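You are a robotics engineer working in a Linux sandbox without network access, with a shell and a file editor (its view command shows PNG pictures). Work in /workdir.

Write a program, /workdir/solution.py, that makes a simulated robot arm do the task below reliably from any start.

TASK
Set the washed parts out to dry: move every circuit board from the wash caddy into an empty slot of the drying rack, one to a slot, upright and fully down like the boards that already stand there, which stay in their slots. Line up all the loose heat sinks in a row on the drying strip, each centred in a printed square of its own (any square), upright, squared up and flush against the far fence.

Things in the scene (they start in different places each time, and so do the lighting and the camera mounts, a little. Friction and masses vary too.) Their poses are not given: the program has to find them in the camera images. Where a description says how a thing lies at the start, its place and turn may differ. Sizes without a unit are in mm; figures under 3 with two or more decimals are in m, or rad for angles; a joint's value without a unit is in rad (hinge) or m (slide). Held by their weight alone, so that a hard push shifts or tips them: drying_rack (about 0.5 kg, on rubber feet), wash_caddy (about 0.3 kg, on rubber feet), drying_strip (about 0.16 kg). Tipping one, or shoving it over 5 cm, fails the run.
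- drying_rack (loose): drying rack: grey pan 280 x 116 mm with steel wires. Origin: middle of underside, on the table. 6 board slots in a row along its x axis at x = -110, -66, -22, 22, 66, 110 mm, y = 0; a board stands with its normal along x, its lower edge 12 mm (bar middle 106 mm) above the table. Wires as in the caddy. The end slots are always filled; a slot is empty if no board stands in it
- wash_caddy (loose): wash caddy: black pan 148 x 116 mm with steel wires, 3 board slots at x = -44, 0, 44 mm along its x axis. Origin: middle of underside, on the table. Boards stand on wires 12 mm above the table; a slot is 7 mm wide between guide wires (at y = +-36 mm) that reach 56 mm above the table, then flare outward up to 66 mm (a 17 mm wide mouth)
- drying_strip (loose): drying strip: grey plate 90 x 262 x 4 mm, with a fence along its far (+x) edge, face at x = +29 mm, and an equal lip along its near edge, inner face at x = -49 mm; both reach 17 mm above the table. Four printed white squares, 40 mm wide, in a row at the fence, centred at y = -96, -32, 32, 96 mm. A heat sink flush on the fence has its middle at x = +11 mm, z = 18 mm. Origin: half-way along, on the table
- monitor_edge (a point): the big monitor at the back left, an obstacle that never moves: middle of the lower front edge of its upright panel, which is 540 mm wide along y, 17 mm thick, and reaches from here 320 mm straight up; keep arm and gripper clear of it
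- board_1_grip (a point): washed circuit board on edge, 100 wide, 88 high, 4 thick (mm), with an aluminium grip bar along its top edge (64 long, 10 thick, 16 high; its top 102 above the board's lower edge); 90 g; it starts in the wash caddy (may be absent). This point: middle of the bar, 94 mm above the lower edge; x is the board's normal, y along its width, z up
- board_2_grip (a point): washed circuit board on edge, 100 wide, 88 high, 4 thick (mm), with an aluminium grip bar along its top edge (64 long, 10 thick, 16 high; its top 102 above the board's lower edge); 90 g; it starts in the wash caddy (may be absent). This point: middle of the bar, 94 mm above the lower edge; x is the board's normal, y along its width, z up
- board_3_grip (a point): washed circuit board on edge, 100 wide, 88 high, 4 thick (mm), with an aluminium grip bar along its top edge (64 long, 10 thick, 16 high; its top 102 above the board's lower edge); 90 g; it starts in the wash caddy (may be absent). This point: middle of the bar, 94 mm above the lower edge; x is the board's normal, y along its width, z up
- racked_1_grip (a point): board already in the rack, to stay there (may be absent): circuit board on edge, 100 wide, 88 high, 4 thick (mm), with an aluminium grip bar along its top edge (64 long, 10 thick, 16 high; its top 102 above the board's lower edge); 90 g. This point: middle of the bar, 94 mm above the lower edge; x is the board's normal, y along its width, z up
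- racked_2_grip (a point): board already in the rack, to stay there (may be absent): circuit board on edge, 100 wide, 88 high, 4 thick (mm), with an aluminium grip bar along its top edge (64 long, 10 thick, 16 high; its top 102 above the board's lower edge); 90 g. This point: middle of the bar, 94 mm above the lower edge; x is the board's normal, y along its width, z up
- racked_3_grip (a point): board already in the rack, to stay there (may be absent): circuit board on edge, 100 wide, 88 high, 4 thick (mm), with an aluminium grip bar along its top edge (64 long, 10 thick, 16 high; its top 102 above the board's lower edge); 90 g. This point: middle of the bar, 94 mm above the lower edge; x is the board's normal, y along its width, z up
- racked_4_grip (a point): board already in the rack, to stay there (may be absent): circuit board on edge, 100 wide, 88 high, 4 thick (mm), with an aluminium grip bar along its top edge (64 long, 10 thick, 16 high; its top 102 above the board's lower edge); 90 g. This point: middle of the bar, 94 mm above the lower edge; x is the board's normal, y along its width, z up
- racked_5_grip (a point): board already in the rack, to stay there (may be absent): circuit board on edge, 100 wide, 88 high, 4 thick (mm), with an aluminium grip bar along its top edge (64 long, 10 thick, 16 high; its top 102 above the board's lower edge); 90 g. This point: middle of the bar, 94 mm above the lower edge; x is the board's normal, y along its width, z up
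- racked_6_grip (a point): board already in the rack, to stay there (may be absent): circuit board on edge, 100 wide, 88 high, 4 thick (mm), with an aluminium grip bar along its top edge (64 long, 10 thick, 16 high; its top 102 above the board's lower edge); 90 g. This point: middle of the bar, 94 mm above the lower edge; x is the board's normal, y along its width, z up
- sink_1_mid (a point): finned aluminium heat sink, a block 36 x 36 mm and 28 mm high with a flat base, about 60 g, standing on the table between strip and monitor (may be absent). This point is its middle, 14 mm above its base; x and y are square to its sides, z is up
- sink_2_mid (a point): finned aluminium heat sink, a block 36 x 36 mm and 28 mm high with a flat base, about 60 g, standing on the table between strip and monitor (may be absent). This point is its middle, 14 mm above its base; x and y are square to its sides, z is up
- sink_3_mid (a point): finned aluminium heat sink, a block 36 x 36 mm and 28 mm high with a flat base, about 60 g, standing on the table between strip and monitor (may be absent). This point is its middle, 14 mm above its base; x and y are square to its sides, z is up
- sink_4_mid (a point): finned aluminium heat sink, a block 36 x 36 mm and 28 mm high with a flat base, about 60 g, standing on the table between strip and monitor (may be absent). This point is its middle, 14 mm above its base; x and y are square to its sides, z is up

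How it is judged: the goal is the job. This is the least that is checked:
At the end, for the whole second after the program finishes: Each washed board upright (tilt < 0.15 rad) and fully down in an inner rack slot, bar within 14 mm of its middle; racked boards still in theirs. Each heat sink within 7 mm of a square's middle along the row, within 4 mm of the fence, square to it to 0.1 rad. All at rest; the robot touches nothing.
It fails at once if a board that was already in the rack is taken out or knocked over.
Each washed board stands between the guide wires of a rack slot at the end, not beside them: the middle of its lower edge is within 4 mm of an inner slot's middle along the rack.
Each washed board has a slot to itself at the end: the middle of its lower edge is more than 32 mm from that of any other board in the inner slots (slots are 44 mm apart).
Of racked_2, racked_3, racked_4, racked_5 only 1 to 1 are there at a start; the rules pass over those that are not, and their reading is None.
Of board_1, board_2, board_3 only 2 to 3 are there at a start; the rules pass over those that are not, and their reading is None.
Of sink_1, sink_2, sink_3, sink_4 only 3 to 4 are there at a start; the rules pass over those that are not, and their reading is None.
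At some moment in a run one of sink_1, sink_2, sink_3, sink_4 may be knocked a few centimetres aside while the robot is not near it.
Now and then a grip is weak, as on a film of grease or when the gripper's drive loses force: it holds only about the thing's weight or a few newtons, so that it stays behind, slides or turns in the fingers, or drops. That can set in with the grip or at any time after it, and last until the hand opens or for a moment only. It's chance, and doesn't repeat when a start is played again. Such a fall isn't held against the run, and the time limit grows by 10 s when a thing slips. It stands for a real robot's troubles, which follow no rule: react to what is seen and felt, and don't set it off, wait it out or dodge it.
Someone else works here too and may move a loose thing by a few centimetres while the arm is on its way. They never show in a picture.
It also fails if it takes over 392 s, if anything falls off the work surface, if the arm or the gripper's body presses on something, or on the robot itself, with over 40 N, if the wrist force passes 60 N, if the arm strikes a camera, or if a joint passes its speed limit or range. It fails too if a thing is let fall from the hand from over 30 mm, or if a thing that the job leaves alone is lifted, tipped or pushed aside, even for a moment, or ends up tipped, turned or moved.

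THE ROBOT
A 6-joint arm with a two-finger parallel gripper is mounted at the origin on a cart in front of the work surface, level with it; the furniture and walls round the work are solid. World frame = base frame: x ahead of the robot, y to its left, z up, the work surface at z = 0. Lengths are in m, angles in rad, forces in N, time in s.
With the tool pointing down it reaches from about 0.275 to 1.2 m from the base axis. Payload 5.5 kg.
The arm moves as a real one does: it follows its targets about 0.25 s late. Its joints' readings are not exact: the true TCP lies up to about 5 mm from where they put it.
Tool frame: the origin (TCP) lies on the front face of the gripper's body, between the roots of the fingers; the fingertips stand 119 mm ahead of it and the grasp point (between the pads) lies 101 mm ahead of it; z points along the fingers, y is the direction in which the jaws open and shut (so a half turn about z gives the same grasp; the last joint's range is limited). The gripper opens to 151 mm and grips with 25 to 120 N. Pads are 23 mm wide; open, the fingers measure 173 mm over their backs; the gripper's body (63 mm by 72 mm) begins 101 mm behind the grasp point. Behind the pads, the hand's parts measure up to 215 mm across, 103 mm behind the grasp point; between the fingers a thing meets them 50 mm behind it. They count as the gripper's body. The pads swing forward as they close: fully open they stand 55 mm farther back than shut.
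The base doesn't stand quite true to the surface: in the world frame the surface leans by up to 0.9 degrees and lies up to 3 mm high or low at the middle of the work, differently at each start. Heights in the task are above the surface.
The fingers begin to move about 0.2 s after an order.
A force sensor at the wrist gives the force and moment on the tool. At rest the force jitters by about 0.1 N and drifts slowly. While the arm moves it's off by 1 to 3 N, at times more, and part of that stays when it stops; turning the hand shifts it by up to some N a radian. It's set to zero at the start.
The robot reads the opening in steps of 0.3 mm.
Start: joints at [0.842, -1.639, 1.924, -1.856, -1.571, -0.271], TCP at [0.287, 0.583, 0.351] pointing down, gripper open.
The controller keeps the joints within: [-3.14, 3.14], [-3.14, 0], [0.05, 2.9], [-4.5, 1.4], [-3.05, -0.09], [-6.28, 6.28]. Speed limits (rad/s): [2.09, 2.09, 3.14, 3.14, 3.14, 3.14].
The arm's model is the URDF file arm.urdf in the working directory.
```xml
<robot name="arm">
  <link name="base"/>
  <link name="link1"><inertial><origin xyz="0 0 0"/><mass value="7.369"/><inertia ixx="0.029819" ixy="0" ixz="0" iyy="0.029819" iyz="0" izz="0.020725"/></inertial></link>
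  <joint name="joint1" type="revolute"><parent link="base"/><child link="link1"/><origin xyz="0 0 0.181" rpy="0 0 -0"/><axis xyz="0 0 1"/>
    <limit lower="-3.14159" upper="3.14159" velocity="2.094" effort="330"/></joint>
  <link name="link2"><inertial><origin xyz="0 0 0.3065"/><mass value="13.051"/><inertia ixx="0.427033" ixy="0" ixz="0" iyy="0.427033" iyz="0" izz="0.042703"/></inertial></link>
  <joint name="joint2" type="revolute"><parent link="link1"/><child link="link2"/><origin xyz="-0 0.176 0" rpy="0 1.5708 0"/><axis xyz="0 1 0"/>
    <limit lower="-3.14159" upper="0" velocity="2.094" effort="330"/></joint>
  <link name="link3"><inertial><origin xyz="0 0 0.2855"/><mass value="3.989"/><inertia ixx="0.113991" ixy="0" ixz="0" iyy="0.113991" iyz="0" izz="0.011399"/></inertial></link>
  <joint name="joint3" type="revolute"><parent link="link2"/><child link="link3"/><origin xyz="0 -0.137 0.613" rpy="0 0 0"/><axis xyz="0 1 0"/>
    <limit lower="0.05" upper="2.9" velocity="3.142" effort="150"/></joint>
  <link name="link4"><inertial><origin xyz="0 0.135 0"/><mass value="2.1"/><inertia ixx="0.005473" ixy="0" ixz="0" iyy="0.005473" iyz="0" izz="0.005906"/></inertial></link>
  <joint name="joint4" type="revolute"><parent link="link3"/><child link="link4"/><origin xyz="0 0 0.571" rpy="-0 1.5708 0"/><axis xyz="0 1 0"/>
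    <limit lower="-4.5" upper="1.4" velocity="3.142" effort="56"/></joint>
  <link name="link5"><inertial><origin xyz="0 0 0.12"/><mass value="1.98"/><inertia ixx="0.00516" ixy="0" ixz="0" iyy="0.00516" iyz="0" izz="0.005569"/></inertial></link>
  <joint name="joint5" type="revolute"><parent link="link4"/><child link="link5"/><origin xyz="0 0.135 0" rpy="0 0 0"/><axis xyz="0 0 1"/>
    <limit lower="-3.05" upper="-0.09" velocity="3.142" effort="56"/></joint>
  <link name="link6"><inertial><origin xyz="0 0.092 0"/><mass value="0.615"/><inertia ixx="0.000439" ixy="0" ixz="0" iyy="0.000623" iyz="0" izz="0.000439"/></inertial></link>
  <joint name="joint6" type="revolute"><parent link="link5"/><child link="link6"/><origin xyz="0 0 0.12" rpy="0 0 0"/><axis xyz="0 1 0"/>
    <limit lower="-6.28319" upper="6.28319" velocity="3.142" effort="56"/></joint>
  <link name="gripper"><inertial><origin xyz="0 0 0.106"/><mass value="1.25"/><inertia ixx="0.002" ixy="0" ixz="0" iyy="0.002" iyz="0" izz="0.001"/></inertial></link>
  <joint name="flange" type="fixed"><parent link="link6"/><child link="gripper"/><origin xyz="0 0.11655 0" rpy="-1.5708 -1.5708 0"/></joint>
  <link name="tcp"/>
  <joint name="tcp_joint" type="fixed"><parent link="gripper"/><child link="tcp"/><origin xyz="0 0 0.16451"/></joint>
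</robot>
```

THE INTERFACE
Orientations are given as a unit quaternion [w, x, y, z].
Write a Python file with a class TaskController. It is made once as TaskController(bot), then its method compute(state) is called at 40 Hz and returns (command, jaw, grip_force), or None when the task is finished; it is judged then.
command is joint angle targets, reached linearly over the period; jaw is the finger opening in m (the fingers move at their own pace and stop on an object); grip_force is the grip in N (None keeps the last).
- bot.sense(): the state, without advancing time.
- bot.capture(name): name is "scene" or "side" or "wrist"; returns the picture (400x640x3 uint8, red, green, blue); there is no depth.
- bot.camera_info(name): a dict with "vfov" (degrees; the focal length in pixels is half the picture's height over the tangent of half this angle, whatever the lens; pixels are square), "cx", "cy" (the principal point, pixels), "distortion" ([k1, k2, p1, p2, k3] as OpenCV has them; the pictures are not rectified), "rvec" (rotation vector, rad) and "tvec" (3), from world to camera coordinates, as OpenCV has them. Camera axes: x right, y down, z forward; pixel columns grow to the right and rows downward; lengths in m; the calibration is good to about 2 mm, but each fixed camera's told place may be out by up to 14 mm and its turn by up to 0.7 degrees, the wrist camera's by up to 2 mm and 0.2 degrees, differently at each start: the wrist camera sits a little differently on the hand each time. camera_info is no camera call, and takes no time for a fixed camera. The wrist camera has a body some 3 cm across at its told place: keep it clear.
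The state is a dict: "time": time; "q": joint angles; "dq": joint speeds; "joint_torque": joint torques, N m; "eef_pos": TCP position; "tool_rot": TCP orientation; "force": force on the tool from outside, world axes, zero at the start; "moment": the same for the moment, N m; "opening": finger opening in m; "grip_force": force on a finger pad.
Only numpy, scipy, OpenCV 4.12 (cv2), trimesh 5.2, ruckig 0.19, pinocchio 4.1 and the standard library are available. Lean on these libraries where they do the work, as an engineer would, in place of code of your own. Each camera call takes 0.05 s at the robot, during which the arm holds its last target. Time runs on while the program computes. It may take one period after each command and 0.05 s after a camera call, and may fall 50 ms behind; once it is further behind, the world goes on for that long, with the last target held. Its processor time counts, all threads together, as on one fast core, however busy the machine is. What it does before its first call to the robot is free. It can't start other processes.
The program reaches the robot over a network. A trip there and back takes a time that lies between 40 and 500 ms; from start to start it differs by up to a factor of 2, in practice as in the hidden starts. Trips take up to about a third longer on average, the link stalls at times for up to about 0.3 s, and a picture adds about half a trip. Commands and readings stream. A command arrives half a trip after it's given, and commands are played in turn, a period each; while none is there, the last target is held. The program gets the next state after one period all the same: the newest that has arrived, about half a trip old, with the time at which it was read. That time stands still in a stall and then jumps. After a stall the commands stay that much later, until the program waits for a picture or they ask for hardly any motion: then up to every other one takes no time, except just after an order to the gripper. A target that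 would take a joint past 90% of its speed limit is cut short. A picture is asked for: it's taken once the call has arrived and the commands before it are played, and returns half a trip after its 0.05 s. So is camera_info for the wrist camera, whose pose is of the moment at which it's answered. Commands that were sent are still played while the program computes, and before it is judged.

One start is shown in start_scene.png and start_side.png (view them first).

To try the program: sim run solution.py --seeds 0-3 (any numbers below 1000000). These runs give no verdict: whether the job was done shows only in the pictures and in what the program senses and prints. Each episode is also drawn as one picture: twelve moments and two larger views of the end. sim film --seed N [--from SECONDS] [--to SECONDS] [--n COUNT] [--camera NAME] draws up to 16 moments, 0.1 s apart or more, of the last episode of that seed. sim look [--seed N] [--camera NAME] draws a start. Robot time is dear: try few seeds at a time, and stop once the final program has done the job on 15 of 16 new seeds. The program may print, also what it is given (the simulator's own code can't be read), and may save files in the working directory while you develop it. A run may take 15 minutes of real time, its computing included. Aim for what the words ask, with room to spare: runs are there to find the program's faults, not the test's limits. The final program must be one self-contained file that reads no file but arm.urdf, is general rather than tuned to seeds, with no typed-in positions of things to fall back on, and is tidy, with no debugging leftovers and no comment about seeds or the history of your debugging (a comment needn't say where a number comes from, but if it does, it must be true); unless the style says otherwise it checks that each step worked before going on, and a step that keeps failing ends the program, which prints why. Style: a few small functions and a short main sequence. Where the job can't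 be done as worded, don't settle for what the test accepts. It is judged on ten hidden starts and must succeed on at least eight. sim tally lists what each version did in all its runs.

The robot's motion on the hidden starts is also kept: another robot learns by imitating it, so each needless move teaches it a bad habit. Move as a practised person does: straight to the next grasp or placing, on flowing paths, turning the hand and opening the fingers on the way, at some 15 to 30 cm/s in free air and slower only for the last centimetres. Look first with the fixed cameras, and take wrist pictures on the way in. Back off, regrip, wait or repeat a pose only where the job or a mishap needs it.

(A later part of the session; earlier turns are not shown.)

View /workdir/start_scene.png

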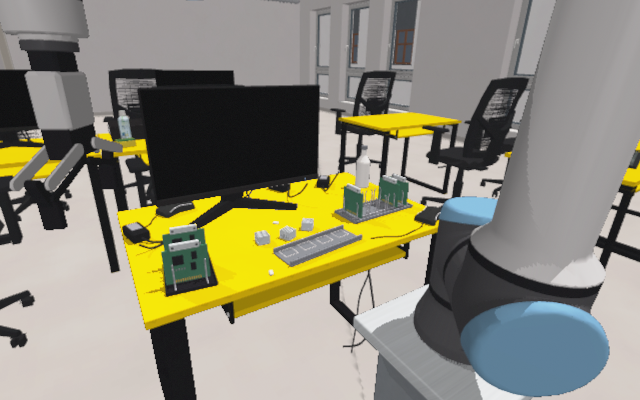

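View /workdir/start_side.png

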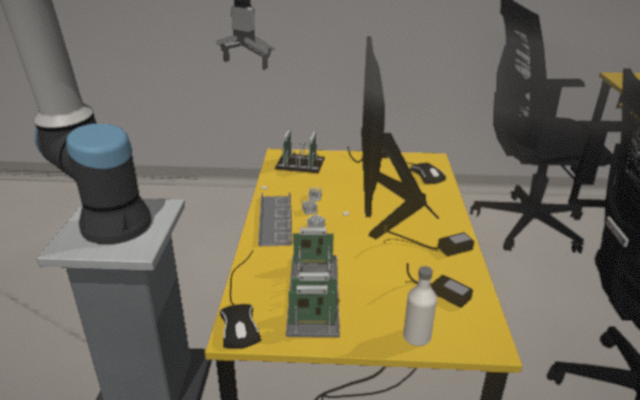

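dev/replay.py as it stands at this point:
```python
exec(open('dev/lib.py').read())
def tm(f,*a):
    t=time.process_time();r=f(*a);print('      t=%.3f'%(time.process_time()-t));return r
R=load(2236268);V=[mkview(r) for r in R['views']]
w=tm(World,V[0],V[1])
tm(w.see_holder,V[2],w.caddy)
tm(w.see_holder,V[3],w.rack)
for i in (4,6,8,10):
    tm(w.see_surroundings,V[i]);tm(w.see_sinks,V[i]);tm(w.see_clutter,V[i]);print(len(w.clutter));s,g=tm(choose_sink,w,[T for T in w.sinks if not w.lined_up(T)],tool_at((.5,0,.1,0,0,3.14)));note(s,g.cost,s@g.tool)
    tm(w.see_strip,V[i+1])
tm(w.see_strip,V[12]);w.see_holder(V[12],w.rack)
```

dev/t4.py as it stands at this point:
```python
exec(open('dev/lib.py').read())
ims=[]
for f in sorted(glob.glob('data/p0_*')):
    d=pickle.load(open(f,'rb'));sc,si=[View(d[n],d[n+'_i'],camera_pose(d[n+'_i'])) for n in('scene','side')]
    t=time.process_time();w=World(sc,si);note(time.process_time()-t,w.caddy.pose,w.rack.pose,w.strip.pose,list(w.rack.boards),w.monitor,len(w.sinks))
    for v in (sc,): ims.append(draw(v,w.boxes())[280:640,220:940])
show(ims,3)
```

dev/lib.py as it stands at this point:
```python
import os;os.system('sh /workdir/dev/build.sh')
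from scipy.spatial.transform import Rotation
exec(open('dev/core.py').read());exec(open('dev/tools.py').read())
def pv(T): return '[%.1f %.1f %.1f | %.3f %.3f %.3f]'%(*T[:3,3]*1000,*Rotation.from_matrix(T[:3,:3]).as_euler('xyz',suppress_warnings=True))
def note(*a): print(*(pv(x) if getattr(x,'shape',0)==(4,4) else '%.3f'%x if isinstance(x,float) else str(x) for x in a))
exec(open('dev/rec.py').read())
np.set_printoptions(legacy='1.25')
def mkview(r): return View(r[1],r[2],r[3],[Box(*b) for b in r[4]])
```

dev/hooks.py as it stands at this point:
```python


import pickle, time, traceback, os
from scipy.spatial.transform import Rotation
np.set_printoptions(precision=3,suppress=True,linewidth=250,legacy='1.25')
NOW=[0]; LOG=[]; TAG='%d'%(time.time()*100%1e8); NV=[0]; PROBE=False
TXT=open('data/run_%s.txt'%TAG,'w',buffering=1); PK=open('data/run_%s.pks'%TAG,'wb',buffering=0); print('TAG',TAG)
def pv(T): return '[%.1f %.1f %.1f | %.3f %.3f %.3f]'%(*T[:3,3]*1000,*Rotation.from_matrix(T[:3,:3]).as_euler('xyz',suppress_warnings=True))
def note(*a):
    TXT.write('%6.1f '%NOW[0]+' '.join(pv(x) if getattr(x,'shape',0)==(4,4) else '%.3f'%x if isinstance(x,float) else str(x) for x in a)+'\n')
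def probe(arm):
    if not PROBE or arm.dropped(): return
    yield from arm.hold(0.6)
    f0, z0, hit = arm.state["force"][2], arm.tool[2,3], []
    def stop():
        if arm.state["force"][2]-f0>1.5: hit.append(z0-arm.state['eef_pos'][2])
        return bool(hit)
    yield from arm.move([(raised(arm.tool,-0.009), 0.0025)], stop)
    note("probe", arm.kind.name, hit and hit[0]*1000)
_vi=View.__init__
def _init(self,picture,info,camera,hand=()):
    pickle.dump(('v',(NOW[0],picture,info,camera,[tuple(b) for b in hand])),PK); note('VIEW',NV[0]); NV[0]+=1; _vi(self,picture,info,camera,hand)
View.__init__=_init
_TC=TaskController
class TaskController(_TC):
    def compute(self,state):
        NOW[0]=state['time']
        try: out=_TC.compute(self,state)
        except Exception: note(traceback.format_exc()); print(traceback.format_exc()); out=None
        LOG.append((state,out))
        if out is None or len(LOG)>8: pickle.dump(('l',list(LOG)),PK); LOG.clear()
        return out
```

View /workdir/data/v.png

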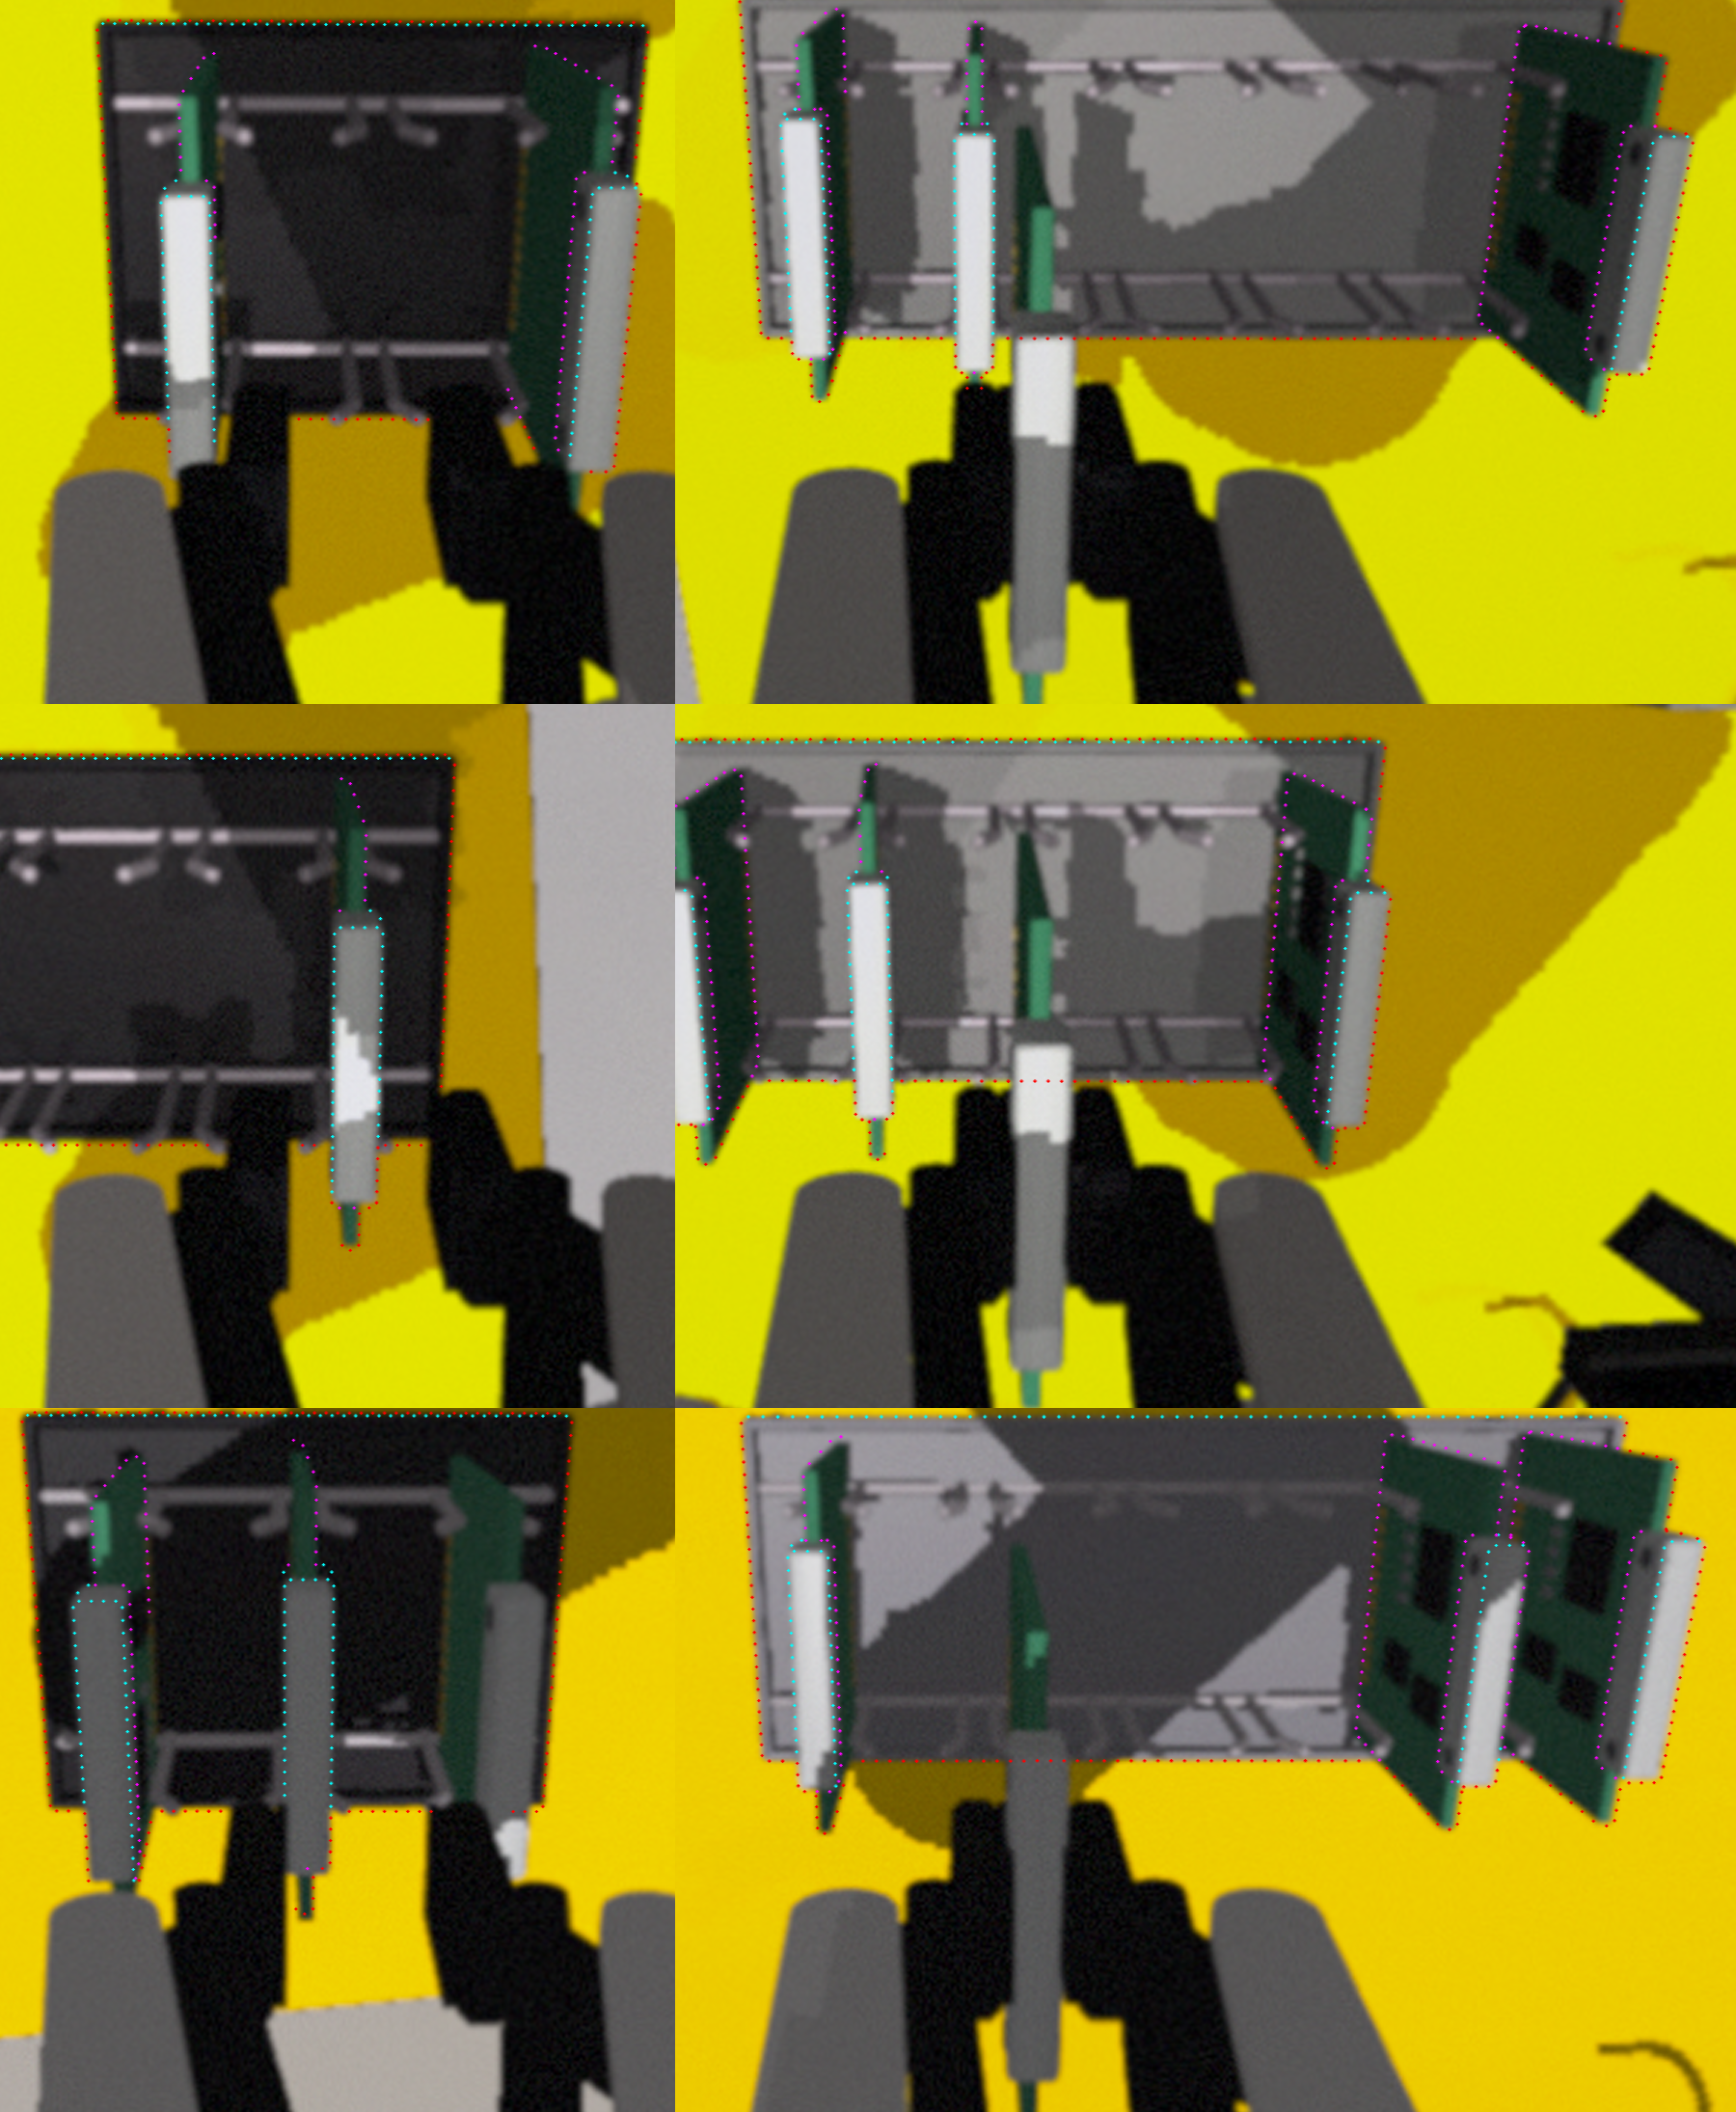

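```bash
cd /workdir; sed -i "s/,suppress_warnings=True//" dev/lib.py dev/hooks.py; sed -i '1i import warnings;warnings.simplefilter("ignore")' dev/lib.py;  sed -i 's/^import pickle, time/import warnings;warnings.simplefilter("ignore");import pickle, time/' dev/hooks.py; python dev/replay.py; python dev/t4.py
```

```text
      t=0.594
caddy [483.4 420.9 5.5 | -0.000 -0.001 0.069] 0.968 was [485.7 414.4 0.0 | 0.000 0.000 0.075] [(0, 0.19, False), (1, 0.91, True), (2, 0.59, True)]
   boards {1: '[-0.9 -3.0 0.0 | 0.000 -0.005 0.002]', 2: '[-0.7 4.3 0.0 | 0.000 -0.018 -0.008]'}
      t=0.118
rack [574.2 -275.9 1.5 | 0.002 -0.002 1.423] 0.918 was [558.2 -276.0 0.0 | 0.000 0.000 1.400] [(0, 0.87, True), (1, 0.2, True), (2, 0.74, True), (3, 0.05, False), (4, 0.12, False), (5, 0.79, True)]
   boards {0: '[0.9 -3.9 0.0 | -0.000 0.022 -0.003]', 2: '[0.1 -2.8 -0.0 | -0.002 -0.011 0.009]', 5: '[-0.4 1.5 -0.1 | -0.005 -0.046 0.004]'}
      t=0.144
  around caddy 0.000 0 [0.0 0.0 0.0 | 0.000 0.000 0.000]
  around rack 1.000 57 [-0.4 -1.6 0.0 | 0.000 -0.000 0.001]
  around strip 1.000 79 [2.1 6.1 0.0 | -0.000 0.000 0.027]
      t=0.007
  sink [562.4 -77.2 16.7 | -0.004 -0.003 1.224] 0.815 237
  sink [612.3 -12.8 16.9 | -0.005 -0.003 1.161] 0.973 223
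      t=0.064
      t=0.002
13
      t=0.006
[562.4 -77.2 16.7 | -0.004 -0.003 1.224] 0 [561.9 -77.4 125.2 | 3.138 0.004 2.795]
  sink [509.2 -0.4 20.5 | -1.567 0.001 -1.735] 0.386 53
  sink [584.2 155.6 17.5 | -0.004 -0.003 1.845] 0.944 304
strip [475.7 97.5 2.9 | 0.001 0.001 -0.121] 0.922 []
      t=0.227
  around caddy 0.000 0 [0.0 0.0 0.0 | 0.000 0.000 0.000]
  around rack 1.000 61 [-1.2 -0.0 0.0 | -0.000 -0.000 -0.001]
  around strip 1.000 28 [-0.8 -0.7 0.0 | -0.000 -0.000 0.001]
      t=0.008
  sink [584.1 154.6 18.7 | 0.001 -0.002 1.840] 0.978 315
  sink [612.6 -13.1 17.0 | -0.004 -0.005 1.168] 0.840 236
      t=0.060
      t=0.002
13
      t=0.006
[612.6 -13.1 17.0 | -0.004 -0.005 1.168] 0 [612.0 -13.4 125.5 | 3.137 0.004 2.739]
  sink [511.0 68.8 22.9 | -1.568 0.000 -1.721] 0.431 52
  sink [464.3 3.7 20.4 | 3.141 0.003 1.446] 0.469 135
  sink [603.6 264.0 17.6 | -0.001 -0.005 1.204] 0.944 111
strip [476.0 97.6 3.2 | 0.001 -0.006 -0.121] 0.835 []
      t=0.340
  around caddy 1.000 55 [-2.3 -2.2 -0.0 | 0.000 -0.000 -0.001]
  around rack 0.000 0 [0.0 0.0 0.0 | -0.000 0.000 -0.000]
  around strip 1.000 92 [5.7 -1.0 -0.0 | -0.000 0.000 0.015]
      t=0.008
  sink [585.9 155.5 19.1 | -0.002 -0.005 1.849] 0.812 237
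  sink [495.3 76.0 21.3 | -3.140 -0.005 -0.100] 0.447 74
  sink [604.7 263.4 18.5 | -0.004 -0.003 1.214] 0.941 157
      t=0.166
      t=0.002
13
      t=0.006
[585.9 155.5 19.1 | -0.002 -0.005 1.849] 0 [585.9 154.9 127.5 | 3.137 0.002 -2.863]
  sink [480.5 -2.1 21.9 | -0.006 -0.003 1.475] 0.544 333
  sink [476.8 67.8 21.2 | -0.003 -0.002 1.022] 0.158 314
  sink [513.4 124.0 40.6 | -0.398 -0.021 1.446] 0.417 168
  sink [604.8 264.1 17.5 | -0.007 -0.004 1.207] 0.978 157
strip [481.5 96.2 3.8 | 0.002 -0.005 -0.107] 0.842 ['[9.6 -97.8 18.3 | -0.001 -0.001 1.582]True']
      t=0.489
  around caddy 1.000 62 [0.3 -0.1 0.0 | -0.000 0.000 -0.000]
  around rack 0.000 0 [0.0 0.0 0.0 | -0.000 0.000 -0.000]
  around strip 1.000 83 [-0.1 -1.3 0.0 | 0.000 0.000 0.001]
      t=0.008
  sink [604.6 262.8 19.0 | -0.005 -0.005 1.215] 0.818 238
  sink [495.1 128.8 28.9 | -0.027 -0.056 1.477] 0.611 270
  sink [489.8 76.9 22.7 | -3.141 -0.006 -0.053] 0.555 125
      t=0.287
      t=0.002
30
      t=0.054
[604.6 262.8 19.0 | -0.005 -0.005 1.215] 1 [603.9 262.5 132.9 | 3.137 0.005 2.786]
  sink [487.6 64.9 25.2 | 0.006 -0.006 1.479] 0.573 332
  sink [527.6 186.3 26.0 | -1.574 -0.002 -1.698] 0.303 53
  sink [484.7 129.8 22.9 | 3.141 0.002 1.461] 0.441 141
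  sink [480.7 -2.1 23.0 | -0.005 -0.006 1.481] 0.902 237
strip [481.5 95.9 4.7 | 0.001 -0.000 -0.106] 0.840 ['[9.3 -30.2 20.5 | 0.006 -0.006 1.585]True', '[9.6 -97.6 18.3 | -0.005 -0.006 1.587]True']
      t=0.466
  sink [784.5 -400.3 14.7 | -3.140 -0.006 0.780] 0.297 74
  sink [492.4 55.5 18.2 | -3.138 0.003 -0.130] 0.583 69
  sink [479.9 -2.3 18.3 | 0.004 -0.004 1.456] 0.571 156
  sink [495.5 121.2 25.2 | 0.027 0.352 1.463] 0.633 214
  sink [850.9 -421.5 26.8 | 0.381 0.017 0.919] 0.389 45
  sink [462.9 193.9 19.0 | -0.001 -0.003 1.428] 0.741 176
strip [481.9 95.6 0.5 | 0.002 0.003 -0.124] 0.768 ['[15.3 -38.5 17.8 | -3.140 0.000 -0.007]False', '[10.0 -97.4 18.0 | 0.001 -0.002 1.579]True', '[10.3 27.2 24.6 | 0.024 0.354 1.586]False', '[-31.0 95.3 18.2 | -0.003 -0.001 1.552]False']
      t=0.533
rack [575.1 -276.9 3.9 | -0.000 -0.002 1.424] 0.951 was [575.5 -277.6 1.5 | 0.002 -0.002 1.423] [(0, 0.49, None), (1, 0.71, True), (2, 0.86, True), (3, 0.12, False), (4, 0.09, False), (5, 0.88, True)]
   boards {0: '[1.0 -2.2 -0.0 | 0.001 -0.078 -0.005]', 1: '[6.0 0.6 -0.2 | 0.001 0.074 -0.004]', 2: '[1.4 -2.7 -0.1 | -0.002 0.050 -0.005]', 5: '[1.1 1.4 0.0 | -0.001 0.022 -0.007]'}
0.520 [485.5 380.8 0.0 | 0.000 0.000 0.075] [637.4 -213.1 0.0 | 0.000 0.000 -1.500] [477.0 58.8 0.0 | 0.000 0.000 -0.050] [0, 5, 2] [705.0 175.0 120.0 | 0.000 0.000 0.000] 3
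0.532 [485.8 414.5 0.0 | 0.000 0.000 0.075] [560.6 -275.6 0.0 | 0.000 0.000 1.400] [470.2 91.4 0.0 | 0.000 0.000 -0.150] [0, 5, 2] [695.0 160.0 115.0 | 0.000 0.000 0.000] 4
0.553 [521.4 283.1 0.0 | 0.000 0.000 0.025] [599.5 -236.5 0.0 | 0.000 0.000 1.425] [438.5 57.8 0.0 | 0.000 0.000 -0.050] [0, 5, 4] [695.0 175.0 130.0 | 0.000 0.000 0.000] 3
0.529 [443.0 382.0 0.0 | 0.000 0.000 -0.075] [589.7 -227.7 0.0 | 0.000 0.000 1.425] [463.4 111.7 0.0 | 0.000 0.000 -0.125] [0, 5, 2] [705.0 175.0 105.0 | 0.000 0.000 0.000] 4
0.530 [491.9 358.2 0.0 | 0.000 0.000 -0.125] [578.6 -282.3 0.0 | 0.000 0.000 1.450] [410.2 75.4 0.0 | 0.000 0.000 0.025] [0, 5, 4] [695.0 175.0 110.0 | 0.000 0.000 0.000] 4
0.525 [470.1 347.4 0.0 | 0.000 0.000 -0.100] [596.4 -264.1 0.0 | 0.000 0.000 1.500] [445.7 76.2 0.0 | 0.000 0.000 -0.075] [0, 5, 1] [690.0 185.0 115.0 | 0.000 0.000 0.000] 4
0.510 [466.3 377.7 0.0 | 0.000 0.000 0.100] [549.1 -228.5 0.0 | 0.000 0.000 1.450] [432.7 59.1 0.0 | 0.000 0.000 -0.075] [0, 5, 3] [685.0 170.0 110.0 | 0.000 0.000 0.000] 3
0.552 [510.1 395.2 0.0 | 0.000 0.000 -0.150] [611.5 -216.9 0.0 | 0.000 0.000 -1.475] [473.3 54.7 0.0 | 0.000 0.000 -0.100] [0, 5, 4] [685.0 185.0 115.0 | 0.000 0.000 0.000] 3
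0.568 [479.5 413.1 0.0 | 0.000 0.000 -0.125] [577.4 -259.8 0.0 | 0.000 0.000 1.600] [428.4 73.7 0.0 | 0.000 0.000 0.000] [0, 5, 4] [705.0 175.0 110.0 | 0.000 0.000 0.000] 4
0.538 [484.3 312.4 0.0 | 0.000 0.000 -0.300] [573.7 -260.8 0.0 | 0.000 0.000 1.450] [463.5 69.3 0.0 | 0.000 0.000 0.000] [0, 5, 4] [695.0 185.0 120.0 | 0.000 0.000 0.000] 3
0.540 [490.2 323.1 0.0 | 0.000 0.000 -0.125] [567.3 -254.9 0.0 | 0.000 0.000 -1.425] [444.3 37.1 0.0 | 0.000 0.000 0.000] [0, 5, 4] [710.0 175.0 105.0 | 0.000 0.000 0.000] 3
0.567 [468.9 394.3 0.0 | 0.000 0.000 0.150] [661.0 -255.5 0.0 | 0.000 0.000 1.500] [499.5 28.9 0.0 | 0.000 0.000 0.075] [0, 5, 3] [715.0 185.0 125.0 | 0.000 0.000 0.000] 4
```

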